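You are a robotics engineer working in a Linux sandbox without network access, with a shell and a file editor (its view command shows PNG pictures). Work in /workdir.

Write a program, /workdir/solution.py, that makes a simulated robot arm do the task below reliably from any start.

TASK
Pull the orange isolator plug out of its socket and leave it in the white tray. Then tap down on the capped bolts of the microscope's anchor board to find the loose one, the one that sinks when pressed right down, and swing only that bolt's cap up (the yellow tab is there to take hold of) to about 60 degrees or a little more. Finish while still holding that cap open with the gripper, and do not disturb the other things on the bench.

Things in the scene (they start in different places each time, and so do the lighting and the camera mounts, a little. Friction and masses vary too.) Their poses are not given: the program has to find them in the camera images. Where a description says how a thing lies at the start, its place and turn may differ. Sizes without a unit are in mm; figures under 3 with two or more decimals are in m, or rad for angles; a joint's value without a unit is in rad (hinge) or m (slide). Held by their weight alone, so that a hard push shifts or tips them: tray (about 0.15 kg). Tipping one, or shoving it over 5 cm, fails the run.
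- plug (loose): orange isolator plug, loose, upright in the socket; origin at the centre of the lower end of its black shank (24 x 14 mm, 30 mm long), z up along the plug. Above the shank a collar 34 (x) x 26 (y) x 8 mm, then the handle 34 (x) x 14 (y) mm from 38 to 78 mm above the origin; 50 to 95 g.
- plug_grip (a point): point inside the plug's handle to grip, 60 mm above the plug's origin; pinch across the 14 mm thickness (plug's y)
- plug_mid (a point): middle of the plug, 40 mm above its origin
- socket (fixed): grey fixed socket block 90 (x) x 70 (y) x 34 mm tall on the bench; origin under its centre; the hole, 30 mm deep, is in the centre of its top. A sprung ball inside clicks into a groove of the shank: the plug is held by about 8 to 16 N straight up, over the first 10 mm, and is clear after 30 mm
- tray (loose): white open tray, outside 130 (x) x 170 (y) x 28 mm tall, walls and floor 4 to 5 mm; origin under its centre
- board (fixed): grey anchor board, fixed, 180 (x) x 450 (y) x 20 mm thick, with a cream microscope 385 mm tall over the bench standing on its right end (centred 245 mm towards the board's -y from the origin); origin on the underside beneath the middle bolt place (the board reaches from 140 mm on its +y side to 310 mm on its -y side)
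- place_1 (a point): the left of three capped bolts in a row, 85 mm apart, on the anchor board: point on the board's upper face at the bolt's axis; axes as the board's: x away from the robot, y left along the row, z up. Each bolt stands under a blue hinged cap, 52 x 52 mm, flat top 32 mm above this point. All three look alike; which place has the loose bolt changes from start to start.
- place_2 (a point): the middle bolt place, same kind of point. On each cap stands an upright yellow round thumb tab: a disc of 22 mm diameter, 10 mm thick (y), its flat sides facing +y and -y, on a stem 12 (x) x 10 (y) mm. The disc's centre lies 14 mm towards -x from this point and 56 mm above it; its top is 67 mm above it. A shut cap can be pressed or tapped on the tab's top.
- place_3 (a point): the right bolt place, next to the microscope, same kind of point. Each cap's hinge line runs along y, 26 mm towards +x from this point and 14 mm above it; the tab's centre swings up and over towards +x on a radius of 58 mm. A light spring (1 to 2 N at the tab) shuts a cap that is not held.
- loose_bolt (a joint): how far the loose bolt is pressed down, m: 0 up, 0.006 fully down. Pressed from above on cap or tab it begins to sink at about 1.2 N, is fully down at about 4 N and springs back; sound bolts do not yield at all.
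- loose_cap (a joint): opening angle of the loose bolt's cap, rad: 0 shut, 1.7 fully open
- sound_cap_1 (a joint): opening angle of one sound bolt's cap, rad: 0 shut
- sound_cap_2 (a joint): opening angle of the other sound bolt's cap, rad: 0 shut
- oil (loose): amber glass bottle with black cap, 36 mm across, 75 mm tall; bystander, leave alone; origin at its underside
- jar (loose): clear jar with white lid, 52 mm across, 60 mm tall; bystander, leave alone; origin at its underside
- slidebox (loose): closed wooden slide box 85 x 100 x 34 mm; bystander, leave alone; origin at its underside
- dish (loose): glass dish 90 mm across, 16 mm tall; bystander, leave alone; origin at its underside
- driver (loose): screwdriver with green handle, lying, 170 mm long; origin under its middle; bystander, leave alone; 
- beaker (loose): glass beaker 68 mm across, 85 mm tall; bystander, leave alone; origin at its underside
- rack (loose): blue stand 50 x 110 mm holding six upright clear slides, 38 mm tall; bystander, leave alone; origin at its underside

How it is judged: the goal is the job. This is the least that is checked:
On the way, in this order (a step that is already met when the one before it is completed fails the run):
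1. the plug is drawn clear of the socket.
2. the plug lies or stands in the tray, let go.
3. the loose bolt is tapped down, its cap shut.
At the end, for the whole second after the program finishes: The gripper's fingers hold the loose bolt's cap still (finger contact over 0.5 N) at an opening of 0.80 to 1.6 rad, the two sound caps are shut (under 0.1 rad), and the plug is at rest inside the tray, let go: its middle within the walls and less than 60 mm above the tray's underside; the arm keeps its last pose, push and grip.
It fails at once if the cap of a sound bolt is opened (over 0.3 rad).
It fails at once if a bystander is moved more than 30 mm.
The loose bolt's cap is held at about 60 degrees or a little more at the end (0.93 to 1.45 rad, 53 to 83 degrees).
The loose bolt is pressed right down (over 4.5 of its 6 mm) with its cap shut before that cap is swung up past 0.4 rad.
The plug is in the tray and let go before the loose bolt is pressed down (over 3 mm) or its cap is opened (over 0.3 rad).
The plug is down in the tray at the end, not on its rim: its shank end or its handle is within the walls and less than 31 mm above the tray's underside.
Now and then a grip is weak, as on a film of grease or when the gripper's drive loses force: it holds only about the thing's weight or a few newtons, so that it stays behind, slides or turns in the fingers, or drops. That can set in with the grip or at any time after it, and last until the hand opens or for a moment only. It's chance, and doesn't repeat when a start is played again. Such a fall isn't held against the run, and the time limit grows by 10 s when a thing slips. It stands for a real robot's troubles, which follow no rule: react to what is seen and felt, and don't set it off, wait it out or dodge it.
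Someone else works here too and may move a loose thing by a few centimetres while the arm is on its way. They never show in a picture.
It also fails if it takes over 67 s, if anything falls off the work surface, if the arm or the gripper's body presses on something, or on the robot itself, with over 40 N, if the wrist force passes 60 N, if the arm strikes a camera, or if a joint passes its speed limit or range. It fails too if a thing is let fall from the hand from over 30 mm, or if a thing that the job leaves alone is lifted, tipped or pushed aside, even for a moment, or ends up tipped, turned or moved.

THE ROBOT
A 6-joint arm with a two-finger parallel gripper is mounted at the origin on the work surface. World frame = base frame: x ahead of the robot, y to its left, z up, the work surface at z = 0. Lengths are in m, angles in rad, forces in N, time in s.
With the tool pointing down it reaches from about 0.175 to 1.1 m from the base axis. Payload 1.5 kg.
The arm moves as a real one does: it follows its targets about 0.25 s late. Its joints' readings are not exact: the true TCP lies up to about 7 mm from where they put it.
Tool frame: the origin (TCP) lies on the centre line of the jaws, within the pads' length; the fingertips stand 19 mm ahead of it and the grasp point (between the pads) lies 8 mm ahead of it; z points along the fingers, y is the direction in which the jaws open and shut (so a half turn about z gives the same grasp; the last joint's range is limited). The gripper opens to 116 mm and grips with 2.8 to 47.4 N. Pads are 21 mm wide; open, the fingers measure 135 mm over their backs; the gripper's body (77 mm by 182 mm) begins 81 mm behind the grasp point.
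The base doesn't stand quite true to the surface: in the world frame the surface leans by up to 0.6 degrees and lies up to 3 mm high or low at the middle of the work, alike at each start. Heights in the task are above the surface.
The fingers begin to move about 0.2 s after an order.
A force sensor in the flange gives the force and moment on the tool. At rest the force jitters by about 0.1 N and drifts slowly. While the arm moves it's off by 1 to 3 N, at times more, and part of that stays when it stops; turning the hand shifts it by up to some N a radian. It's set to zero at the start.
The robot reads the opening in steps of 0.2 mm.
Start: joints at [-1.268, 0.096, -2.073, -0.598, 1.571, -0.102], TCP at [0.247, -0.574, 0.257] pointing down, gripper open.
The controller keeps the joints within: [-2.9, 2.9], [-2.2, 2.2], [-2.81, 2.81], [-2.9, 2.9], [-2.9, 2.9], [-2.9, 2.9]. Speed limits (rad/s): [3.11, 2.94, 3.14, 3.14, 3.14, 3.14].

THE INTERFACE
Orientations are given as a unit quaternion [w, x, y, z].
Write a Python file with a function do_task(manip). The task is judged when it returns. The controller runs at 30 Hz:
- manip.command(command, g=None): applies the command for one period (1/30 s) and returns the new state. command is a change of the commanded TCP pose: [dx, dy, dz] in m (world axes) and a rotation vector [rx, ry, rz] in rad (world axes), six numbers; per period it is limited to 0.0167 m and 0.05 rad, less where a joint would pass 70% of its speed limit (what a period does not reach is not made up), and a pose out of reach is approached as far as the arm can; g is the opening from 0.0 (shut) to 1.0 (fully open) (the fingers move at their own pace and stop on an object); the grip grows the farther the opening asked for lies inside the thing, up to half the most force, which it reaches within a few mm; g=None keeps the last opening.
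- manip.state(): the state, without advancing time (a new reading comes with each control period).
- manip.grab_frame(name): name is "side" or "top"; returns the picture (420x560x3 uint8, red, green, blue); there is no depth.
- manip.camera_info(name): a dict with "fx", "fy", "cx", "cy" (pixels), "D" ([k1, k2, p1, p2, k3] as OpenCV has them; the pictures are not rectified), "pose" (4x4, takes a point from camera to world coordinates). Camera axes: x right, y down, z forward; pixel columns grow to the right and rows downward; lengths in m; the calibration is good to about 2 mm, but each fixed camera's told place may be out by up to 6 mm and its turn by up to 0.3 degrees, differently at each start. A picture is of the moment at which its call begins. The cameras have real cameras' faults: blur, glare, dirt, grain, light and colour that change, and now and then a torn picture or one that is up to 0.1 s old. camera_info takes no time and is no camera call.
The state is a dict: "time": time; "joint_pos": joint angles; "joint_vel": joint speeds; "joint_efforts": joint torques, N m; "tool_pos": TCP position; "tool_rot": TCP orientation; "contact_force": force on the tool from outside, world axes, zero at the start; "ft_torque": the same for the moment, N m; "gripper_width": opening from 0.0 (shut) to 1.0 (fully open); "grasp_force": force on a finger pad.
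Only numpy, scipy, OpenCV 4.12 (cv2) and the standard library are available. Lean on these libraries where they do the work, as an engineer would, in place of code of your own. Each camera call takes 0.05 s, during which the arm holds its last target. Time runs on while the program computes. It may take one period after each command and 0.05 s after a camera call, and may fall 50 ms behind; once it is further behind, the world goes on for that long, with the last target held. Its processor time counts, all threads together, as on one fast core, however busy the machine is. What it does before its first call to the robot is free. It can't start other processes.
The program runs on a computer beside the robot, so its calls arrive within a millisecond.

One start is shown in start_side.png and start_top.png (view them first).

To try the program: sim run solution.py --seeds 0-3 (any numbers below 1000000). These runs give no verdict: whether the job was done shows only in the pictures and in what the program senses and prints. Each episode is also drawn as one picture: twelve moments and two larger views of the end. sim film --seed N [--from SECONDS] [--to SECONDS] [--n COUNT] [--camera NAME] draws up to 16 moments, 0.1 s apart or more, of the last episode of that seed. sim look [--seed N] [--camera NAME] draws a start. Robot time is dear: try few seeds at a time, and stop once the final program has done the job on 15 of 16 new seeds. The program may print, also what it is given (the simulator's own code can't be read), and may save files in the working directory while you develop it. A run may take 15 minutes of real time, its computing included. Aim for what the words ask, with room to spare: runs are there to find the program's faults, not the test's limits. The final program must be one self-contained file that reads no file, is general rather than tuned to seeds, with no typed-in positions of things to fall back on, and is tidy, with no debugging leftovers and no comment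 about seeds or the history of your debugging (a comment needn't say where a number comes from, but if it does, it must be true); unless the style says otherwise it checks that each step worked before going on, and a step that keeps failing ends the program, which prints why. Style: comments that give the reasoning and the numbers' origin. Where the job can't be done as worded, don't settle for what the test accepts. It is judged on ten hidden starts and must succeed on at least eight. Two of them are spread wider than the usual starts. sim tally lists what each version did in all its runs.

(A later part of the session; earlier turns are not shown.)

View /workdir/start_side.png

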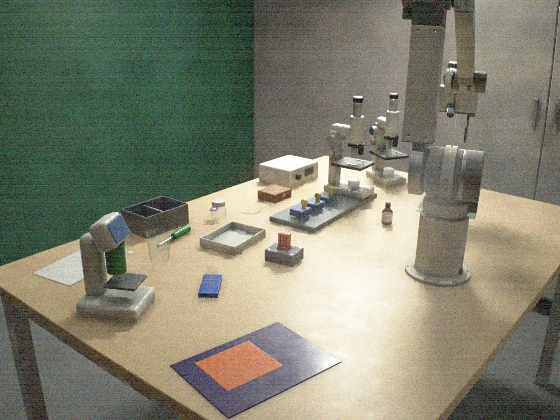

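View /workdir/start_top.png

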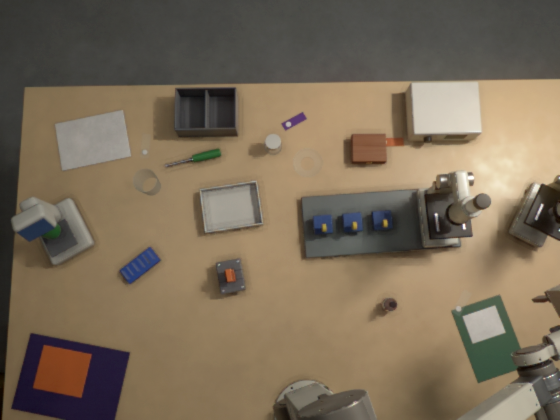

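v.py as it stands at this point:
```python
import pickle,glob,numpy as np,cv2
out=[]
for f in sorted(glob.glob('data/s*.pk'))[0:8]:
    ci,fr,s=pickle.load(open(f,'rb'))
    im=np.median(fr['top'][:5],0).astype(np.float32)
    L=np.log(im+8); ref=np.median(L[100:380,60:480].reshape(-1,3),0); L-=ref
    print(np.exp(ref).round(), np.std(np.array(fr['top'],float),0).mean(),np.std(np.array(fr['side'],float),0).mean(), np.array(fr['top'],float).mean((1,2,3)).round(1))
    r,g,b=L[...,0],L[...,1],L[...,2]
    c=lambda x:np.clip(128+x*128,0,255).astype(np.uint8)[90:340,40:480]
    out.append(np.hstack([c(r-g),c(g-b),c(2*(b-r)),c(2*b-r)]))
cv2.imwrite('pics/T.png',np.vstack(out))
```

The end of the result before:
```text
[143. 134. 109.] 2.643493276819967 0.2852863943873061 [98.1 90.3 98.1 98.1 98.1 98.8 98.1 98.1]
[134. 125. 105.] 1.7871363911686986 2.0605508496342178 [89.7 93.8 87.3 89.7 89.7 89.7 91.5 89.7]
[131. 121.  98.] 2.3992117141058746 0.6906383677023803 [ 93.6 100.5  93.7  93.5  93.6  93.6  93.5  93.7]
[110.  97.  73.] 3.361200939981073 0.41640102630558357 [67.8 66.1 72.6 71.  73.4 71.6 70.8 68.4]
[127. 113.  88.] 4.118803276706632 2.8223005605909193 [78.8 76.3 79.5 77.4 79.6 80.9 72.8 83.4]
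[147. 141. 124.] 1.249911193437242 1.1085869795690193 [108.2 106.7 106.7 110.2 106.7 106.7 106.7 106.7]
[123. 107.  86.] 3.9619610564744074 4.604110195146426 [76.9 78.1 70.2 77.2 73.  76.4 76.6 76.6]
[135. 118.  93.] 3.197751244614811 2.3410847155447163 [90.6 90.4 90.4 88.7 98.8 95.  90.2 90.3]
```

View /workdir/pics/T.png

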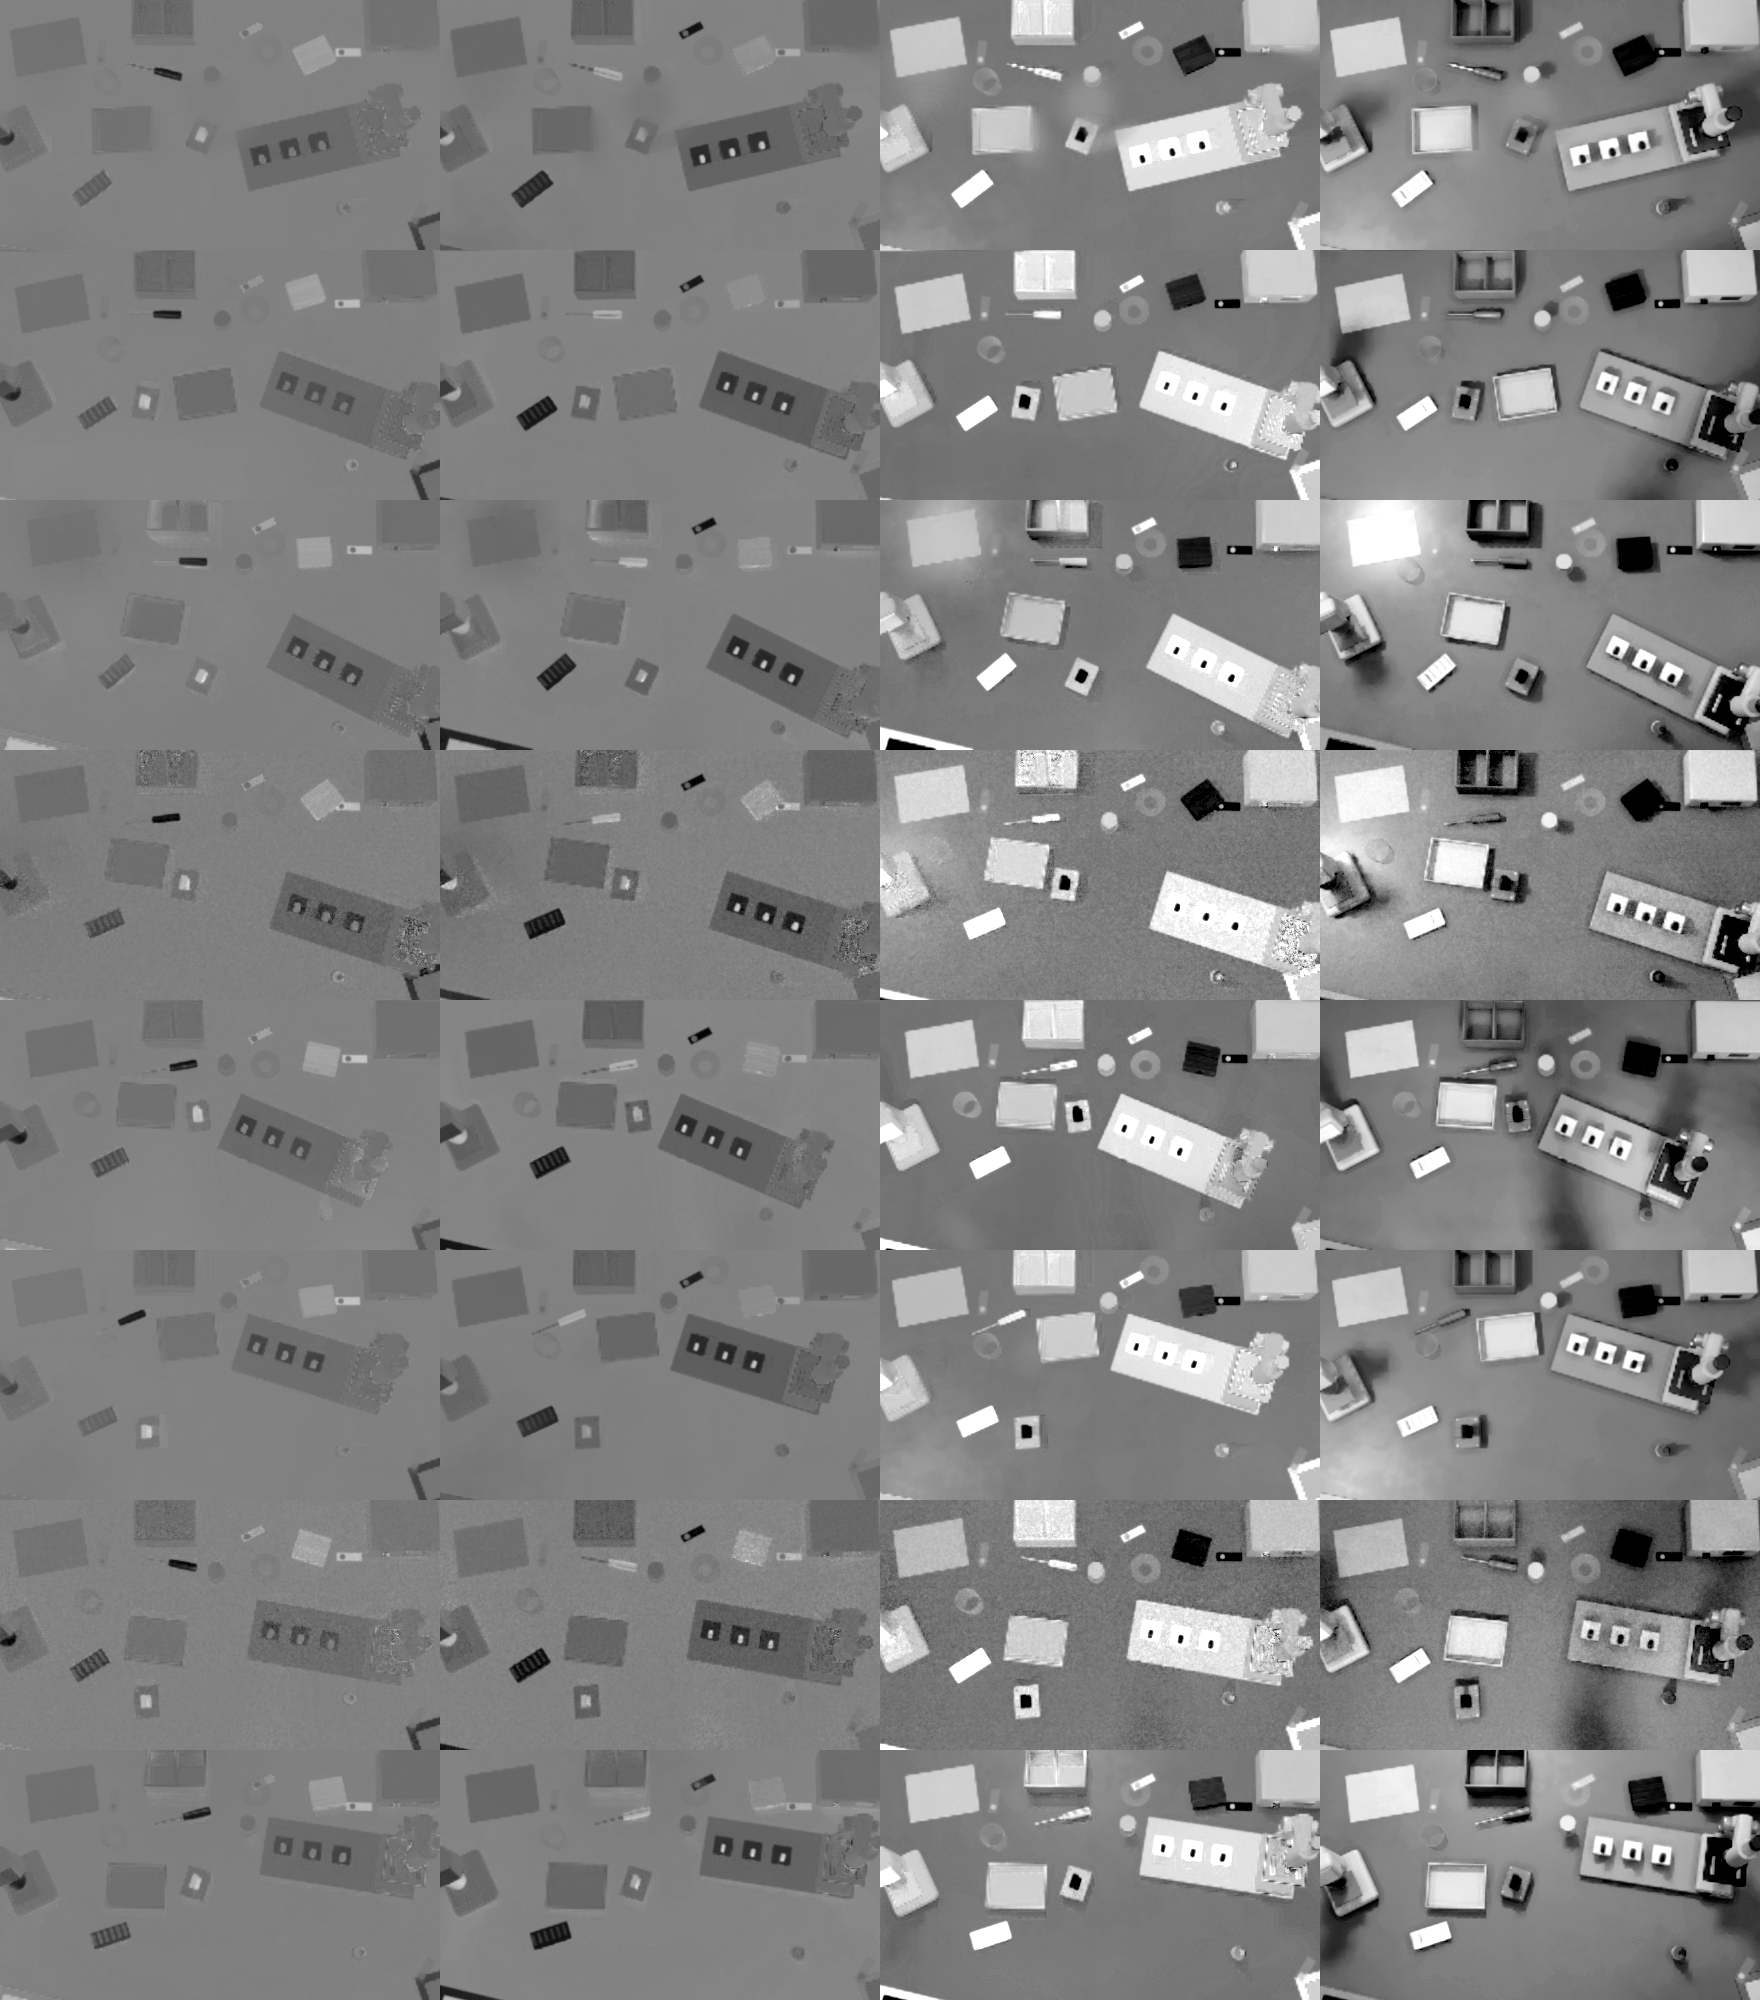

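```bash
cd /workdir; cat > p_vision.py <<'E'
import itertools

import cv2
import numpy as np
from scipy import ndimage, optimize
from scipy.spatial.transform import Rotation

cv2.setNumThreads(1)

# ---- Sizes from the task sheet, m; heights are above the bench ----
SOCKET = np.array([0.090, 0.070, 0.034])
PLUG_SEAT = 0.004                        # socket 34 mm tall, hole 30 mm deep
PLUG_GRIP = 0.060                        # above the plug's lower end
TRAY = np.array([0.130, 0.170, 0.028])
TRAY_WALL = 0.005                        # walls and floor
BOARD_TOP = 0.020
PITCH = 0.085                            # from bolt to bolt
CAP_TOP = BOARD_TOP + 0.032
TAB = np.array([-0.014, 0.0, BOARD_TOP + 0.056])    # disc centre, from the bolt's axis
HINGE = np.array([0.026, 0.0, BOARD_TOP + 0.014])
TAB_RADIUS = 0.011
TAB_THICKNESS = 0.010


class Failure(Exception):
    """A step did not work; the text says why."""


def turn(yaw):
    """Rotation matrix about the vertical."""
    c, s = np.cos(yaw), np.sin(yaw)
    return np.array([[c, -s, 0.0], [s, c, 0.0], [0.0, 0.0, 1.0]])


def nearest_half_turn(yaw, near):
    """The angle yaw + k * pi that lies closest to `near`."""
    return near + (yaw - near + np.pi / 2) % np.pi - np.pi / 2


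# =============================== Seeing ===============================

class View:
    """One camera's picture, as log colour ratios to the bare bench.

    Ratios cancel shadows and exposure, and taking them relative to the bench cancels the
    colour of the light. `cool` (blue over red) measures about 0 on the bench, 0.3 on white
    or grey things, 1 on the caps and below -0.5 on the plug and the tabs.
    """

    def __init__(self, manip, name, frames=3):
        info = manip.camera_info(name)
        self.K = np.array([[info["fx"], 0, info["cx"]], [0, info["fy"], info["cy"]], [0, 0, 1.0]])
        self.D = np.asarray(info["D"], float)
        self.pose = np.asarray(info["pose"], float)
        # The median of a few frames drops a torn or stale one and thins the grain.
        stack = np.stack([manip.grab_frame(name) for _ in range(frames)])
        log = np.log(np.sort(stack, axis=0)[frames // 2].astype(np.float32) + 8)
        # Most of the ground in front of the robot is bare bench, so its median is the bench.
        ground = np.mgrid[0.15:0.8:0.02, -0.2:0.6:0.02, 0:1].reshape(3, -1).T
        u, v = self.project(ground).T
        self.log = log - np.median(cv2.remap(log, np.float32(u)[None], np.float32(v)[None],
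                                             cv2.INTER_NEAREST)[0], axis=0)
        self.cool = self.log[..., 2] - self.log[..., 0]
        self.red = self.log[..., 0] - self.log[..., 1]

    def project(self, points):
        local = (np.asarray(points, float) - self.pose[:3, 3]) @ self.pose[:3, :3]
        return cv2.projectPoints(local, np.zeros(3), np.zeros(3), self.K, self.D)[0][:, 0]

    def on_plane(self, pixel, z):
        """The point at height z that is seen at this pixel."""
        xy = cv2.undistortPoints(np.array([[pixel]], float), self.K, self.D)[0, 0]
        ray = self.pose[:3, :3] @ np.append(xy, 1.0)
        return self.pose[:3, 3] + ray * (z - self.pose[2, 3]) / ray[2]

    def sample(self, image, points):
        """Values of a per-pixel map at world points."""
        u, v = self.project(points).T
        return ndimage.map_coordinates(image, [v, u], order=1, mode="nearest")

    def misfit(self, model, start, margin=4):
        """Returns f(p): how badly the solids model(p) explain the picture around model(start).

        A model is a list of layers, back to front; a layer is a list of convex solids (corner
        points) of one colour. The layers' colours are solved for, so none has to be known.
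        """
        fine = 4                                             # sub-pixels per pixel
        outline = self.project(np.vstack([s for layer in model(start) for s in layer]))
        size = self.cool.shape[::-1]
        low = np.clip(np.floor(outline.min(0)) - margin, 0, size).astype(int)
        high = np.clip(np.ceil(outline.max(0)) + margin + 1, 0, size).astype(int)
        window = np.s_[low[1]:high[1], low[0]:high[0]]
        seen = np.stack([self.cool[window].ravel(), self.red[window].ravel()], axis=1)
        width, height = high - low

        def residual(p):
            layers = model(p)
            labels = np.zeros((height * fine, width * fine), np.uint8)
            for label, layer in enumerate(layers, 1):
                for solid in layer:
                    corners = (self.project(solid) - low + 0.5) * fine - 0.5
                    hull = cv2.convexHull(np.int32(np.round(corners * 16)))
                    cv2.fillConvexPoly(labels, hull, label, shift=4)
            cover = [cv2.resize(np.float32(labels == label), (width, height), interpolation=cv2.INTER_AREA)
                     for label in range(len(layers) + 1)]
            basis = np.stack([cv2.GaussianBlur(c, (0, 0), 0.7).ravel() for c in cover], axis=1)
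            colours = np.linalg.lstsq(basis.T @ basis, basis.T @ seen, rcond=None)[0]
            return float(np.mean((basis @ colours - seen) ** 2))

        return residual


def refine(cost, start, steps):
    """Local minimum of a cost whose parameters are known to about `steps`."""
    start, steps = np.asarray(start, float), np.asarray(steps, float)
    simplex = np.vstack([np.zeros(len(start)), np.eye(len(start))])
    best = optimize.minimize(lambda q: cost(start + q * steps), simplex[0], method="Nelder-Mead",
                             options={"initial_simplex": simplex, "xatol": 0.1, "fatol": 1.0, "maxfev": 80})
    return start + best.x * steps


def box(dx, dy, z0, z1, x=0.0):
    return np.array(list(itertools.product((x - dx / 2, x + dx / 2), (-dy / 2, dy / 2), (z0, z1))))


def placed(solids, x, y, yaw):
    return [s @ turn(yaw).T + [x, y, 0.0] for s in solids]


PLUG_SHANK = [box(0.024, 0.014, 0.0, 0.030)]
PLUG_ORANGE = [box(0.034, 0.026, 0.030, 0.038), box(0.034, 0.014, 0.038, 0.078)]
CAP_BODY = box(0.052, 0.052, BOARD_TOP + 0.012, CAP_TOP)
TAB_DISC = np.array([TAB + [TAB_RADIUS * np.cos(a), side * TAB_THICKNESS / 2, TAB_RADIUS * np.sin(a)]
                     for a in np.arange(8) * np.pi / 4 for side in (-1, 1)])
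TAB_STEM = box(0.012, TAB_THICKNESS, CAP_TOP, TAB[2], TAB[0])


def orange_blobs(view, z):
    """World centres (at height z) of the orange patches that are about the size of the plug."""
    mask = (cv2.GaussianBlur(view.red, (0, 0), 0.7) > 0.25) & (view.cool < -0.3)
    _, _, stats, centres = cv2.connectedComponentsWithStats(np.uint8(mask))
    # At 3 mm a pixel the plug's orange part covers 50 (end on) to 200 pixels (side on).
    return [view.on_plane(c, z) for c, area in zip(centres[1:], stats[1:, cv2.CC_STAT_AREA]) if 35 < area < 330]


def find_socket(view):
    """(x, y, yaw) of the socket with the plug in it: the orange patch with grey all round it."""
    ring = np.array([[np.cos(a), np.sin(a), 0.0] for a in np.arange(24) * np.pi / 12]) * 0.029

    def grey_share(p):
        return np.mean(view.sample(view.cool, ring + [p[0], p[1], SOCKET[2]]) > 0.1)

    spot = max(orange_blobs(view, 0.058), key=grey_share, default=None)
    if spot is None or grey_share(spot) < 0.5:
        raise Failure("no orange plug in a grey socket to be seen")

    def model(p):
        return [placed([box(SOCKET[0], SOCKET[1], 0.0, SOCKET[2])], *p),
                placed([s + [0, 0, PLUG_SEAT] for s in PLUG_ORANGE], *p)]

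    cost = view.misfit(model, (spot[0], spot[1], np.pi / 4), margin=1)
    start = min(((spot[0], spot[1], yaw) for yaw in np.radians(np.arange(-90, 90, 10))), key=cost)
    return refine(cost, start, (0.002, 0.002, 0.08))


def find_board(view):
    """(x, y, yaw) of the middle bolt: three warm spots on blue, in a row and 85 mm apart."""
    around = cv2.GaussianBlur(view.cool, (0, 0), 5)
    spot = np.where(around > 0.25, around - cv2.GaussianBlur(view.cool, (0, 0), 1.2), 0)
    rows, cols = np.nonzero((spot == ndimage.maximum_filter(spot, 11)) & (spot > 0.25))
    strongest = np.argsort(-spot[rows, cols])[:12]
    tabs = [view.on_plane((cols[i], rows[i]), TAB[2]) for i in strongest]

    def row_error(row):
        left, middle, right = row
        return abs(np.linalg.norm(left - right) - 2 * PITCH) + np.linalg.norm(left + right - 2 * middle)

    # The board's x points away from the robot, so its left bolt is counter-clockwise of its right one.
    row = min((r for r in itertools.permutations(tabs, 3) if np.cross(r[2], r[0])[2] > 0),
              key=row_error, default=None)
    if row is None or row_error(row) > 0.02:
        raise Failure("no row of three yellow tabs on blue caps to be seen")
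    along = row[0] - row[2]
    yaw = np.arctan2(-along[0], along[1])
    start = (*(np.mean(row, axis=0) - turn(yaw) @ TAB)[:2], yaw)

    def model(p):
        shifts = [np.array([0, k * PITCH, 0]) for k in (-1, 0, 1)]
        return [placed([box(0.180, 0.330, 0.0, BOARD_TOP) + [0, -0.025, 0]], *p),
                placed([CAP_BODY + s for s in shifts], *p),
                placed([solid + s for s in shifts for solid in (TAB_STEM, TAB_DISC)], *p)]

    return refine(view.misfit(model, start, margin=-8), start, (0.002, 0.002, 0.02))


def find_tray(view):
    """(x, y, yaw) of the tray: a 130 x 170 mm outline that is whiter inside than out.

    The weakest of the four edges counts, which rules out paper and boxes of other sizes.
    """
    cell, corner = 0.005, np.array([0.05, -0.6])
    n = 270                                                  # a 1.35 m square of bench
    grid = np.float32([[0, 0], [n, 0], [n, n], [0, n]])
    pixels = view.project(np.c_[corner + grid * cell, np.full(4, TRAY[2])])
    white = np.clip(view.cool, 0, 0.35) + 0.25 * np.clip(view.log[..., 2], -0.3, 0.4)
    plan = cv2.warpPerspective(white, cv2.getPerspectiveTransform(np.float32(pixels), grid), (n, n))
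    a, b = np.round(TRAY[:2] / 2 / cell).astype(int)
    best = (-np.inf, None)
    for degrees in range(-90, 90, 6):
        warp = cv2.getRotationMatrix2D((n / 2, n / 2), degrees, 1.0)
        turned = cv2.warpAffine(plan, warp, (n, n))
        strips = cv2.blur(turned, (3, 2 * b - 3)), cv2.blur(turned, (2 * a - 3, 3))
        score = np.min([np.roll(strip, sign * (half - 2), axis) - np.roll(strip, sign * (half + 2), axis)
                        for strip, half, axis in zip(strips, (a, b), (1, 0)) for sign in (-1, 1)], axis=0)
        _, peak, _, at = cv2.minMaxLoc(score)
        if peak > best[0]:
            centre = corner + cell * (cv2.invertAffineTransform(warp) @ [*at, 1])
            best = (peak, np.array([*centre, np.radians(degrees)]))
    if DEBUG: print('tray score', best[0])
    if best[0] < 0.1:
        raise Failure("no white tray to be seen")
    return best[1]
DEBUG=True
E
cat > tv.py <<'E'
import pickle,glob,time,sys
exec(open('p_vision.py').read())
class M:
    def __init__(s,f): s.ci,s.fr,_=pickle.load(open(f,'rb')); s.i=0
    def camera_info(s,n): return s.ci[n]
    def grab_frame(s,n): s.i+=1; return s.fr[n][s.i%len(s.fr[n])]
np.set_printoptions(precision=4,suppress=True)
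out=[]
for f in sorted(glob.glob('data/s*.pk')):
    m=M(f); t=[time.time()]
    v=View(m,'top');t.append(time.time()); s=find_socket(v);t.append(time.time()); b=find_board(v);t.append(time.time()); tr=find_tray(v);t.append(time.time())
    v2=View(m,'top'); print(s,b,tr,np.diff(t), find_socket(v2)-s, find_board(v2)-b)
    im=cv2.resize(m.fr['top'][0][...,::-1],None,fx=3,fy=3,interpolation=cv2.INTER_CUBIC)
    for so in placed([box(.09,.07,0,.034),box(.034,.014,.081,.082)],*s)+placed([box(.13,.17,.027,.028)],*tr)+placed([x+[0,k*PITCH,0] for k in(-1,0,1) for x in (CAP_BODY,TAB_DISC)],*b):
        cv2.polylines(im,[cv2.convexHull(np.int32((v.project(so)+.5)*3*16-8))],True,(0,255,0),1,cv2.LINE_AA,4)
    out.append(im[450:930,360:1260])
cv2.imwrite('pics/T.png',np.vstack([np.hstack(out[i:i+2]) for i in range(0,8,2)]))
E
python3 tv.py
```

View /workdir/pics/T.png

```text
tray score 0.2204609513282776
[ 0.529   0.1669 -0.3958] [ 0.4876 -0.0833  0.2207] [0.55 0.4  0.  ] [0.0843 0.1133 0.2589 0.1235] [0.0001 0.0002 0.0045] [0. 0. 0.]
tray score 0.2493271380662918
[ 0.4795  0.3489 -0.179 ] [ 0.4951 -0.1414 -0.3707] [0.4992 0.1752 0.2094] [0.0411 0.1146 0.2032 0.0612] [-0.0002 -0.0002 -0.0089] [-0.0001  0.0001 -0.0014]
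tray score 0.1182754710316658
[ 0.3864  0.1882 -0.409 ] [ 0.4385 -0.1615 -0.4456] [ 0.5434  0.331  -0.4189] [0.0338 0.097  0.1681 0.0552] [ 0.0003 -0.      0.0037] [ 0.     -0.      0.0001]
tray score 0.20686832070350647
[ 0.5337  0.2179 -0.1327] [ 0.454  -0.1889 -0.3007] [ 0.5946  0.3652 -0.1047] [0.0397 0.0953 0.26   0.0561] [-0.0001  0.0002 -0.0005] [0.0001 0.     0.0016]
tray score 0.2683764398097992
[0.5847 0.1996 0.1463] [ 0.5215 -0.0206 -0.3923] [0.61 0.35 0.  ] [0.0693 0.0653 0.159  0.0586] [-0.0001 -0.0001  0.0029] [0. 0. 0.]
tray score 0.24285779893398285
[0.3875 0.3265 0.0353] [ 0.6087 -0.0722 -0.3193] [0.6701 0.215  0.1047] [0.1132 0.1189 0.1859 0.0843] [ 0.     -0.      0.0038] [0. 0. 0.]
tray score 0.27435430884361267
[0.3393 0.3154 0.1207] [ 0.5313 -0.1185 -0.1617] [ 0.5117  0.2935 -0.1047] [0.022  0.0812 0.1839 0.0607] [ 0.     -0.0001 -0.0096] [-0.     -0.     -0.0004]
tray score 0.24117432534694672
[ 0.5285  0.2084 -0.2789] [ 0.6318 -0.1252 -0.1375] [0.52  0.385 0.   ] [0.0219 0.0748 0.1741 0.0617] [-0.     -0.0001  0.0009] [0.     0.     0.0007]
```

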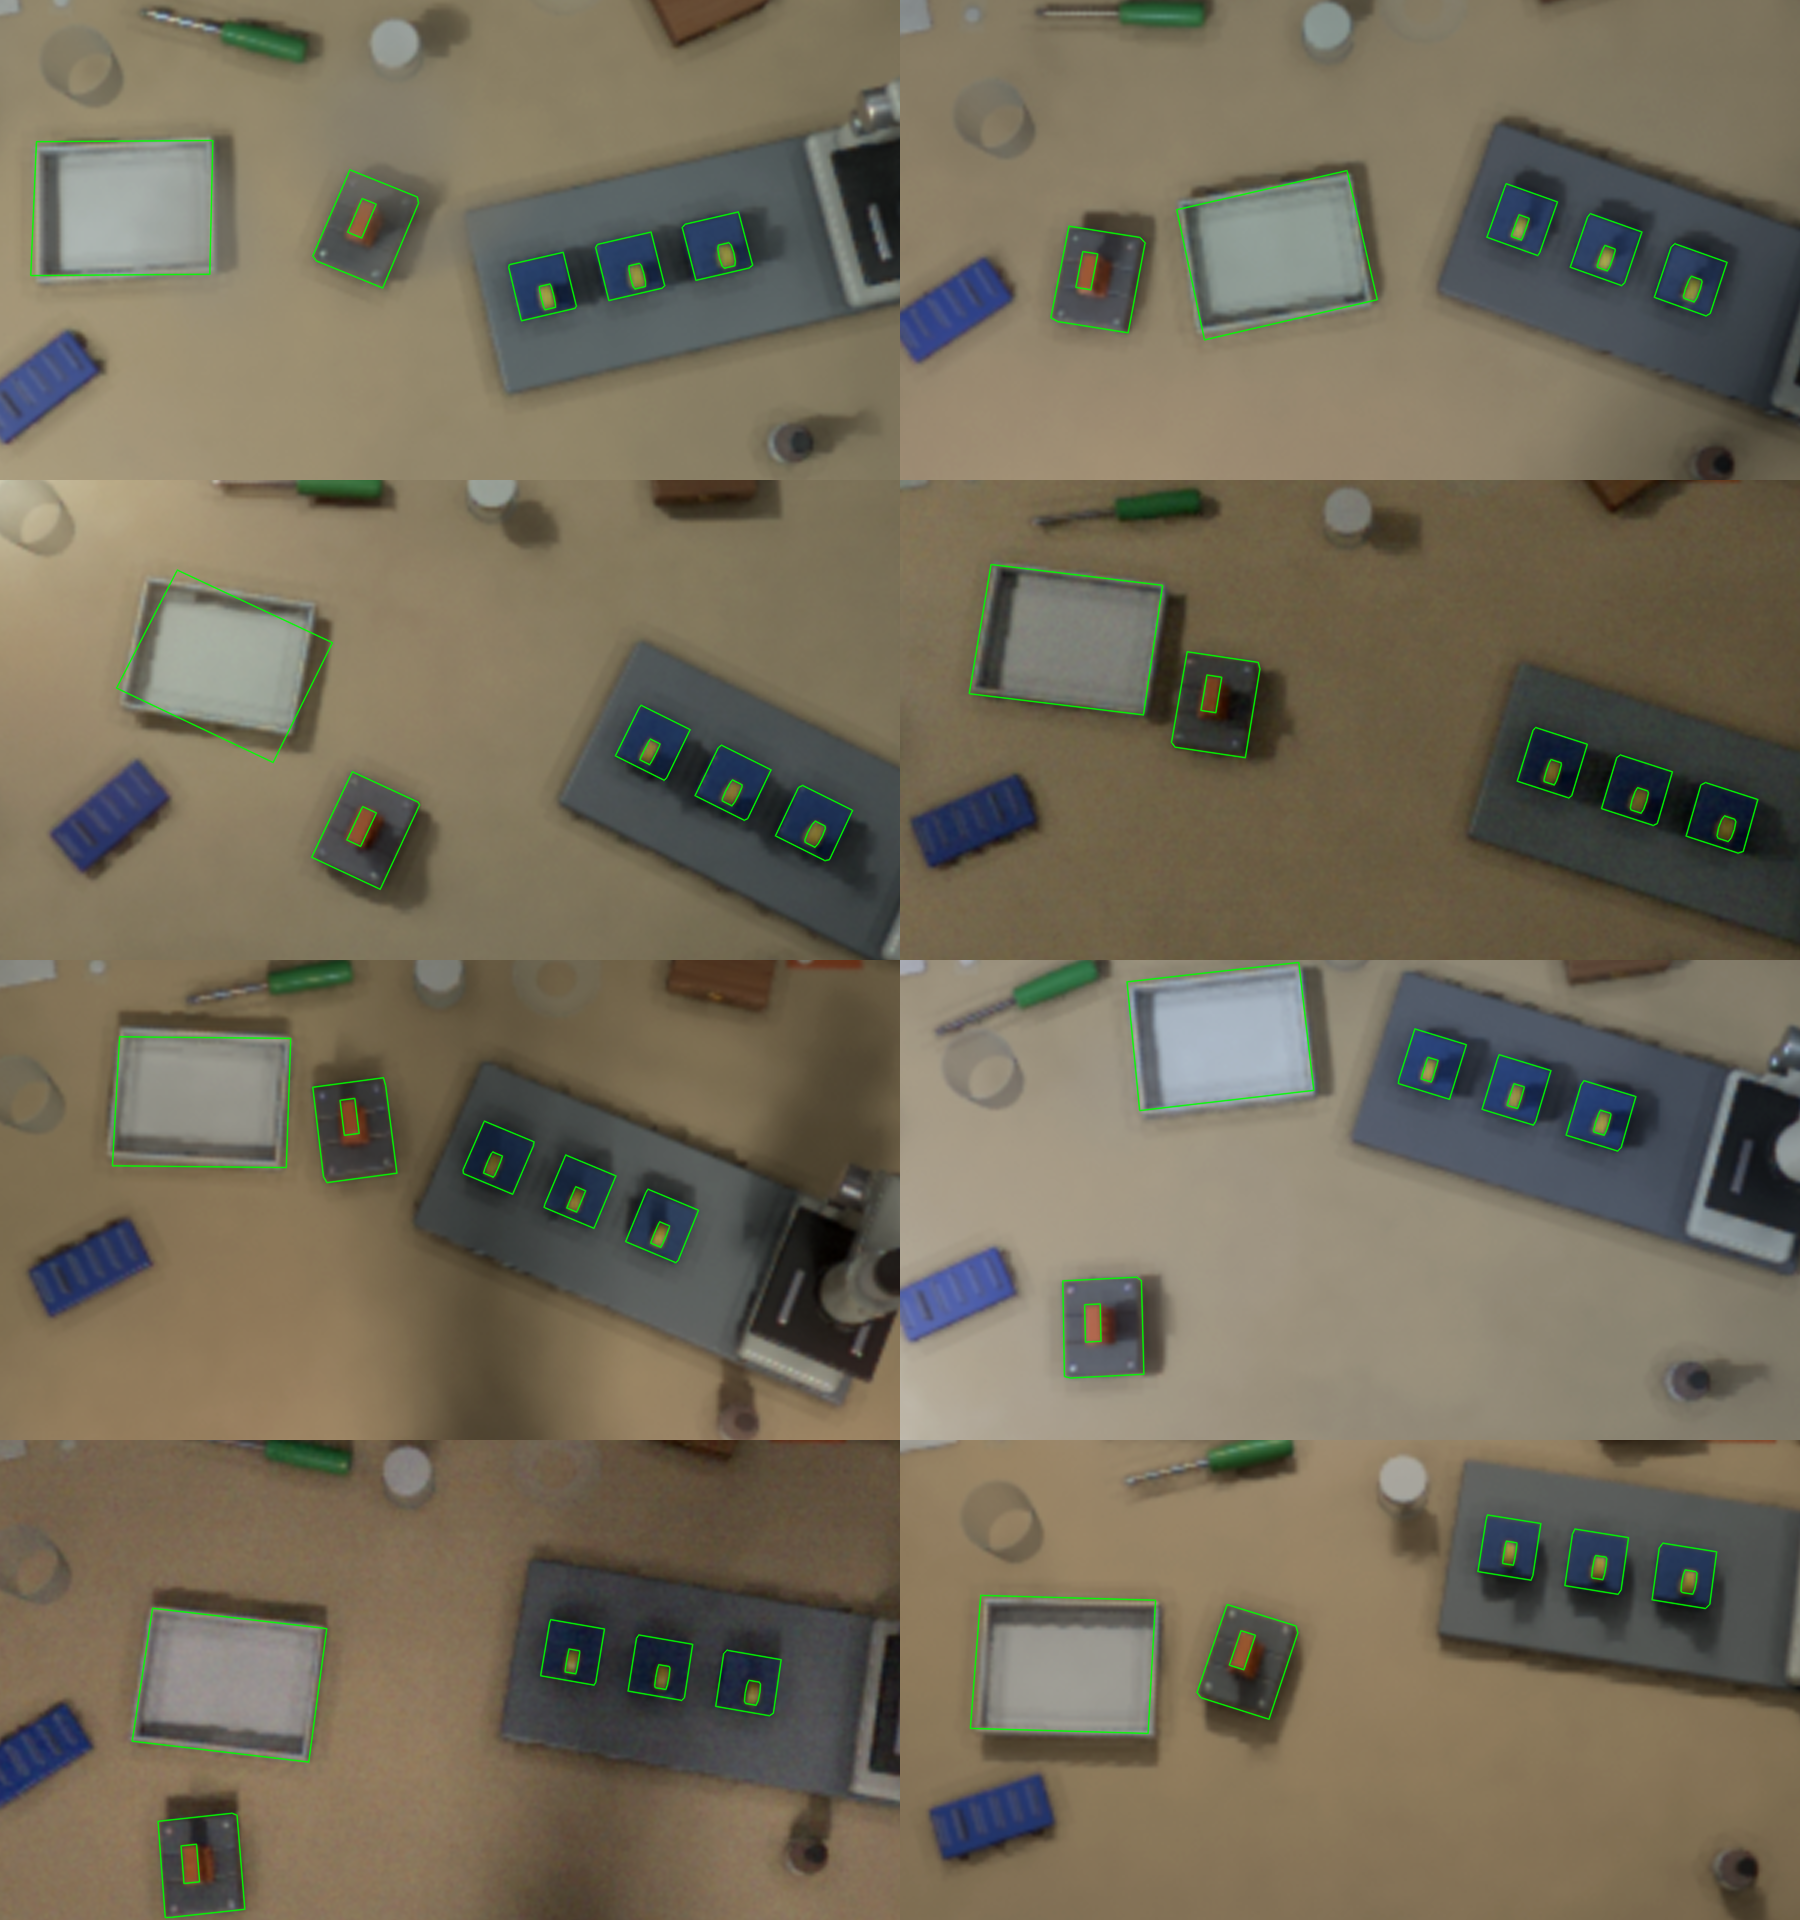

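```bash
cd /workdir; python3 - <<'E'
s=open('p_vision.py').read()
s=s.replace("white = np.clip(view.cool, 0, 0.35) + 0.25 * np.clip(view.log[..., 2], -0.3, 0.4)","white = np.clip(view.cool, 0, 0.35) + 0.1 * np.clip(view.log[..., 2], -0.3, 0.4)")
s=s.replace("    return best[1]\n","""
    def model(p):
        return [placed([box(TRAY[0], TRAY[1], 0.0, TRAY[2])], *p)]

    return refine(view.misfit(model, best[1], margin=2), best[1], (0.004, 0.004, 0.06))
""")
open('p_vision.py','w').write(s)
E
python3 tv.py | cut -c1-130
cat > p_exp.py <<'E'
import pickle
class Arm:
    def __init__(s,m):
        s.m=m; s.st=m.state(); s.pos=s.st['tool_pos'].copy(); s.rot=Rotation.from_quat(s.st['tool_rot'],scalar_first=True); s.log=[]; s.tag=''; s.g=1
    def step(s,pos=None,rot=None,g=None):
        pos=s.pos if pos is None else np.array(pos,float); rot=s.rot if rot is None else rot
        if g is not None: s.g=g
        s.st=s.m.command(np.r_[pos-s.pos,(rot*s.rot.inv()).as_rotvec()],g); s.pos=pos; s.rot=rot
        s.log.append(dict(s.st,cmd=pos.copy(),tag=s.tag,g=s.g))
    def move(s,pos,yaw=None,v=.3,g=None):
        p0=s.pos.copy(); r0=s.rot; r1=r0 if yaw is None else Rotation.from_euler('xz',[np.pi,yaw]); rv=(r1*r0.inv()).as_rotvec()
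        n=int(30*max(1.5*np.linalg.norm(pos-p0)/v,1.5*np.linalg.norm(rv)/1.2,.3))
        for i in range(1,n+1):
            u=i/n;u=u*u*(3-2*u); s.step(p0+u*(pos-p0),Rotation.from_rotvec(u*rv)*r0,g)
    def wait(s,t,g=None):
        for i in range(int(t*30)): s.step(g=g)
    def f(s,n=5): return np.mean([l['contact_force'] for l in s.log[-n:]],0)
    def push(s,d,v,F,dist):
        f0=s.f(); d=np.array(d,float)
        for i in range(int(dist/v*30)):
            s.step(s.pos+d*v/30)
            if -(s.st['contact_force']-f0)@d>F: break
def do_task(m):
    a=Arm(m); fr={}
    def snap(k): fr[k]={n:[m.grab_frame(n) for i in range(3)] for n in ('top','side')}
    try:
        v=View(m,'top'); so=find_socket(v); b=find_board(v); tr=find_tray(v); print(so,b,tr)
        a.tag='go'; a.move(np.r_[a.pos[:2],.45],v=.45); a.move(np.r_[so[:2],.45],so[2],v=.45,g=.45); a.move(np.r_[so[:2],.072],v=.4); a.wait(1); snap('plug')
        a.tag='close'
        for g in np.linspace(.45,0.1,45): 
            a.step(g=g)
            f=a.st['contact_force']-a.log[-50]['contact_force'] if 0 else 0
        a.wait(.7)
        a.tag='null'
        f0=[l for l in a.log if l['tag']=='go'][-1]['contact_force']
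        for i in range(45):
            f=a.st['contact_force']-f0; f[2]=0; a.step(a.pos+np.clip(f*2e-5,-3e-4,3e-4))
        a.wait(.5,g=0)
        a.tag='pull'; a.move(a.pos+[0,0,.06],v=.06); a.wait(.5); snap('pulled')
        a.tag='carry'; a.move(np.r_[tr[:2],a.pos[2]],v=.25); a.wait(.5); snap('tray')
        a.tag='down'; a.move(a.pos-[0,0,.045],v=.1); a.wait(.5); a.push([0,0,-1],.015,4,.03); a.wait(.5)
        a.tag='open'; a.wait(1,g=.35); a.move(np.r_[a.pos[:2],.14]); R=turn(b[2]); o=np.r_[b[:2],0]
        for k in (1,0,-1):
            a.tag='to%d'%k; p=o+R@[0,k*PITCH,0]; a.move(p+[0,0,.125],b[2]); a.move(p+[0,0,.083],v=.15); a.wait(.5)
            a.tag='tap%d'%k; a.push([0,0,-1],.012,7,.03); a.wait(.7); snap('tap%d'%k); a.move(p+[0,0,.125],v=.15)
    finally:
        pickle.dump((a.log,fr,{n:m.camera_info(n) for n in('top','side')},so,b,tr),open('/workdir/exp.pk','wb'))
E
cat p_vision.py p_exp.py > exp.py; sim run exp.py --seeds 3-3; ls pics
```

```text
tray score 0.19866767525672913
[ 0.529   0.1669 -0.3958] [ 0.4876 -0.0833  0.2207] [0.5501 0.3961 0.0468] [0.0492 0.0647 0.15   0.0836] [0.0001 0.0002 0.0045] [0
tray score 0.25177764892578125
[ 0.4795  0.3489 -0.179 ] [ 0.4951 -0.1414 -0.3707] [0.5025 0.1769 0.1426] [0.0204 0.0703 0.1407 0.0705] [-0.0002 -0.0002 -0.0089]
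tray score 0.13139700889587402
[ 0.3864  0.1882 -0.409 ] [ 0.4385 -0.1615 -0.4456] [ 0.5553  0.339  -0.1397] [0.0197 0.0628 0.1393 0.0725] [ 0.0003 -0.      0.00
tray score 0.2369644045829773
[ 0.5337  0.2179 -0.1327] [ 0.454  -0.1889 -0.3007] [ 0.598   0.3637 -0.122 ] [0.0193 0.0634 0.1855 0.0715] [-0.0001  0.0002 -0.00
tray score 0.24757498502731323
[0.5847 0.1996 0.1463] [ 0.5215 -0.0206 -0.3923] [ 0.6172  0.3543 -0.0451] [0.0658 0.0626 0.1473 0.0723] [-0.0001 -0.0001  0.0029]
tray score 0.2517949938774109
[0.3875 0.3265 0.0353] [ 0.6087 -0.0722 -0.3193] [0.6683 0.2129 0.1086] [0.0717 0.0798 0.1352 0.0666] [ 0.     -0.      0.0038] [0
tray score 0.2829035818576813
[0.3393 0.3154 0.1207] [ 0.5313 -0.1185 -0.1617] [ 0.5145  0.297  -0.1   ] [0.0197 0.0738 0.1688 0.0688] [ 0.     -0.0001 -0.0096]
tray score 0.25451916456222534
[ 0.5285  0.2084 -0.2789] [ 0.6318 -0.1252 -0.1375] [ 0.5186  0.3821 -0.0089] [0.0198 0.0638 0.1484 0.0708] [-0.     -0.0001  0.00
seed 3: stopped at 23.93 s: the force at the wrist passed 60 N (23.93 s, 0.15 s of it while the program computed)
  peaks (forces smoothed over 0.04 s; joint_speed as a share of its limit): {'wrist_N': 60.04, 'joint_speed': 0.4}; upsets: ['tray was moved 25 mm at 4.5 s']
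  printed:
    tray score 0.13535545766353607
    [ 0.38654735  0.18827733 -0.40378414] [ 0.43821512 -0.16159587 -0.44542495] [ 0.55523063  0.3391041  -0.13653027]
seed 3 drawn, picture: /workdir/pics/film_9_3.png
1 run
S.png
T.png
film_9_3.png
look_1.png
```

View /workdir/pics/film_9_3.png

```bash
cd /workdir; ls -la; python3 -c "import matplotlib; print('mpl')"
```

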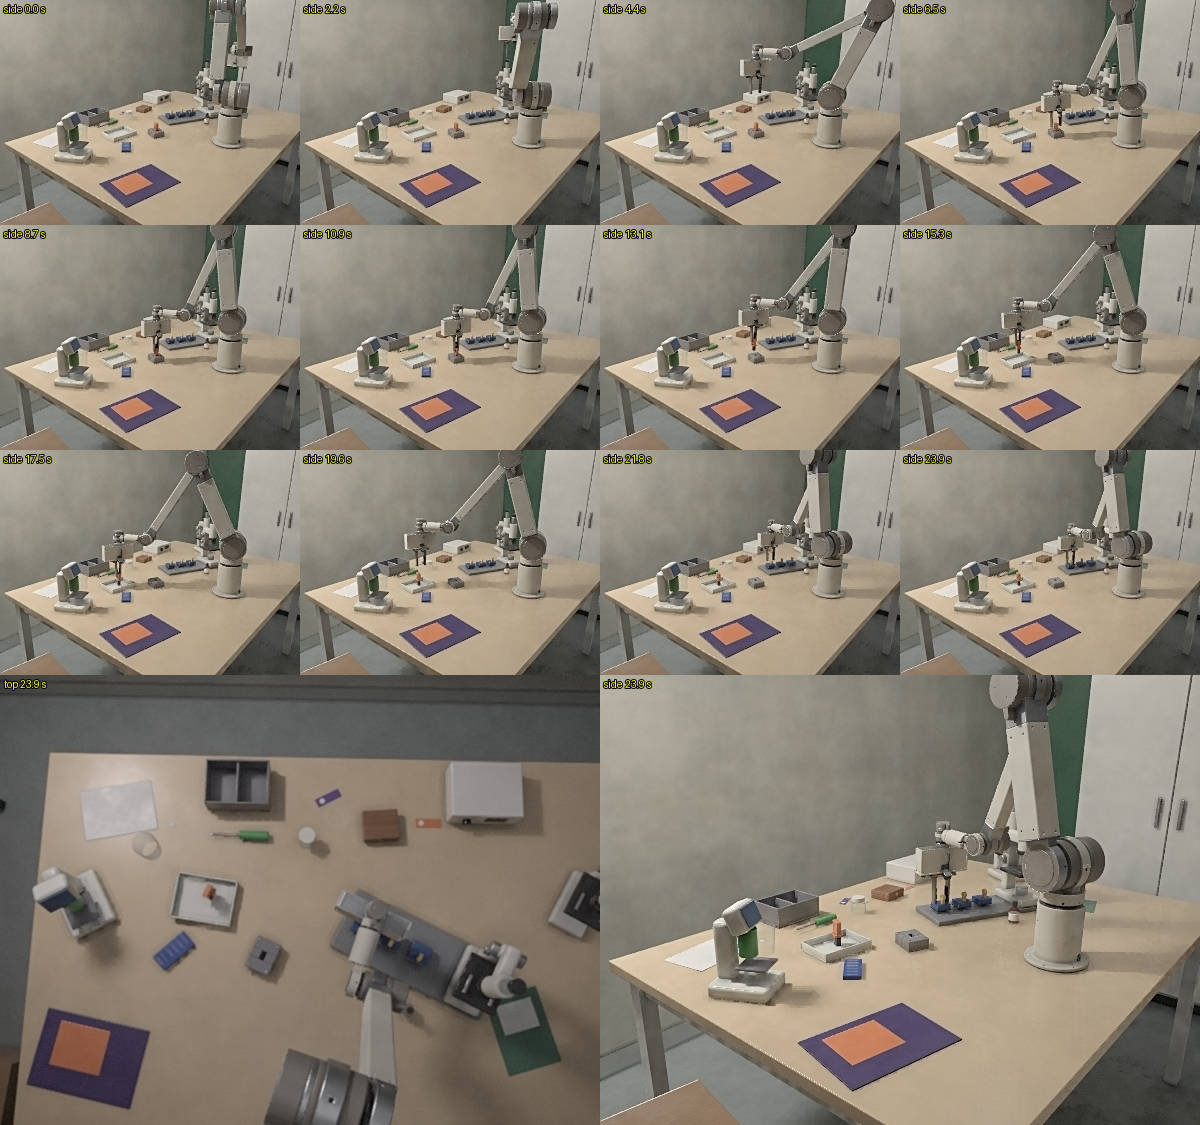

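```text
total 772
drwxr-xr-x  4 agent agent   4096 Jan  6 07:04 .
drwxr-xr-x 23 root  root    4096 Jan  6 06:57 ..
drwxr-xr-x  2 agent agent   4096 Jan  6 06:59 data
-rw-r--r--  1 agent agent  13709 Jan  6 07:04 exp.py
-rw-r--r--  1 agent agent   2790 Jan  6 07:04 p_exp.py
-rw-r--r--  1 agent agent  10919 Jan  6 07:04 p_vision.py
drwxr-xr-x  2 agent agent   4096 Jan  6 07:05 pics
-rw-r--r--  1 agent agent    450 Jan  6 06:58 probe.py
-rw-r--r--  1 agent agent 492633 Jan  1  1970 start_side.png
-rw-r--r--  1 agent agent 231365 Jan  1  1970 start_top.png
-rw-r--r--  1 agent agent   1118 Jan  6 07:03 tv.py
-rw-r--r--  1 agent agent    639 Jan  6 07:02 v.py
Traceback (most recent call last):
  File "<string>", line 1, in <module>
    import matplotlib; print('mpl')
    ^^^^^^^^^^^^^^^^^
ModuleNotFoundError: No module named 'matplotlib'
```

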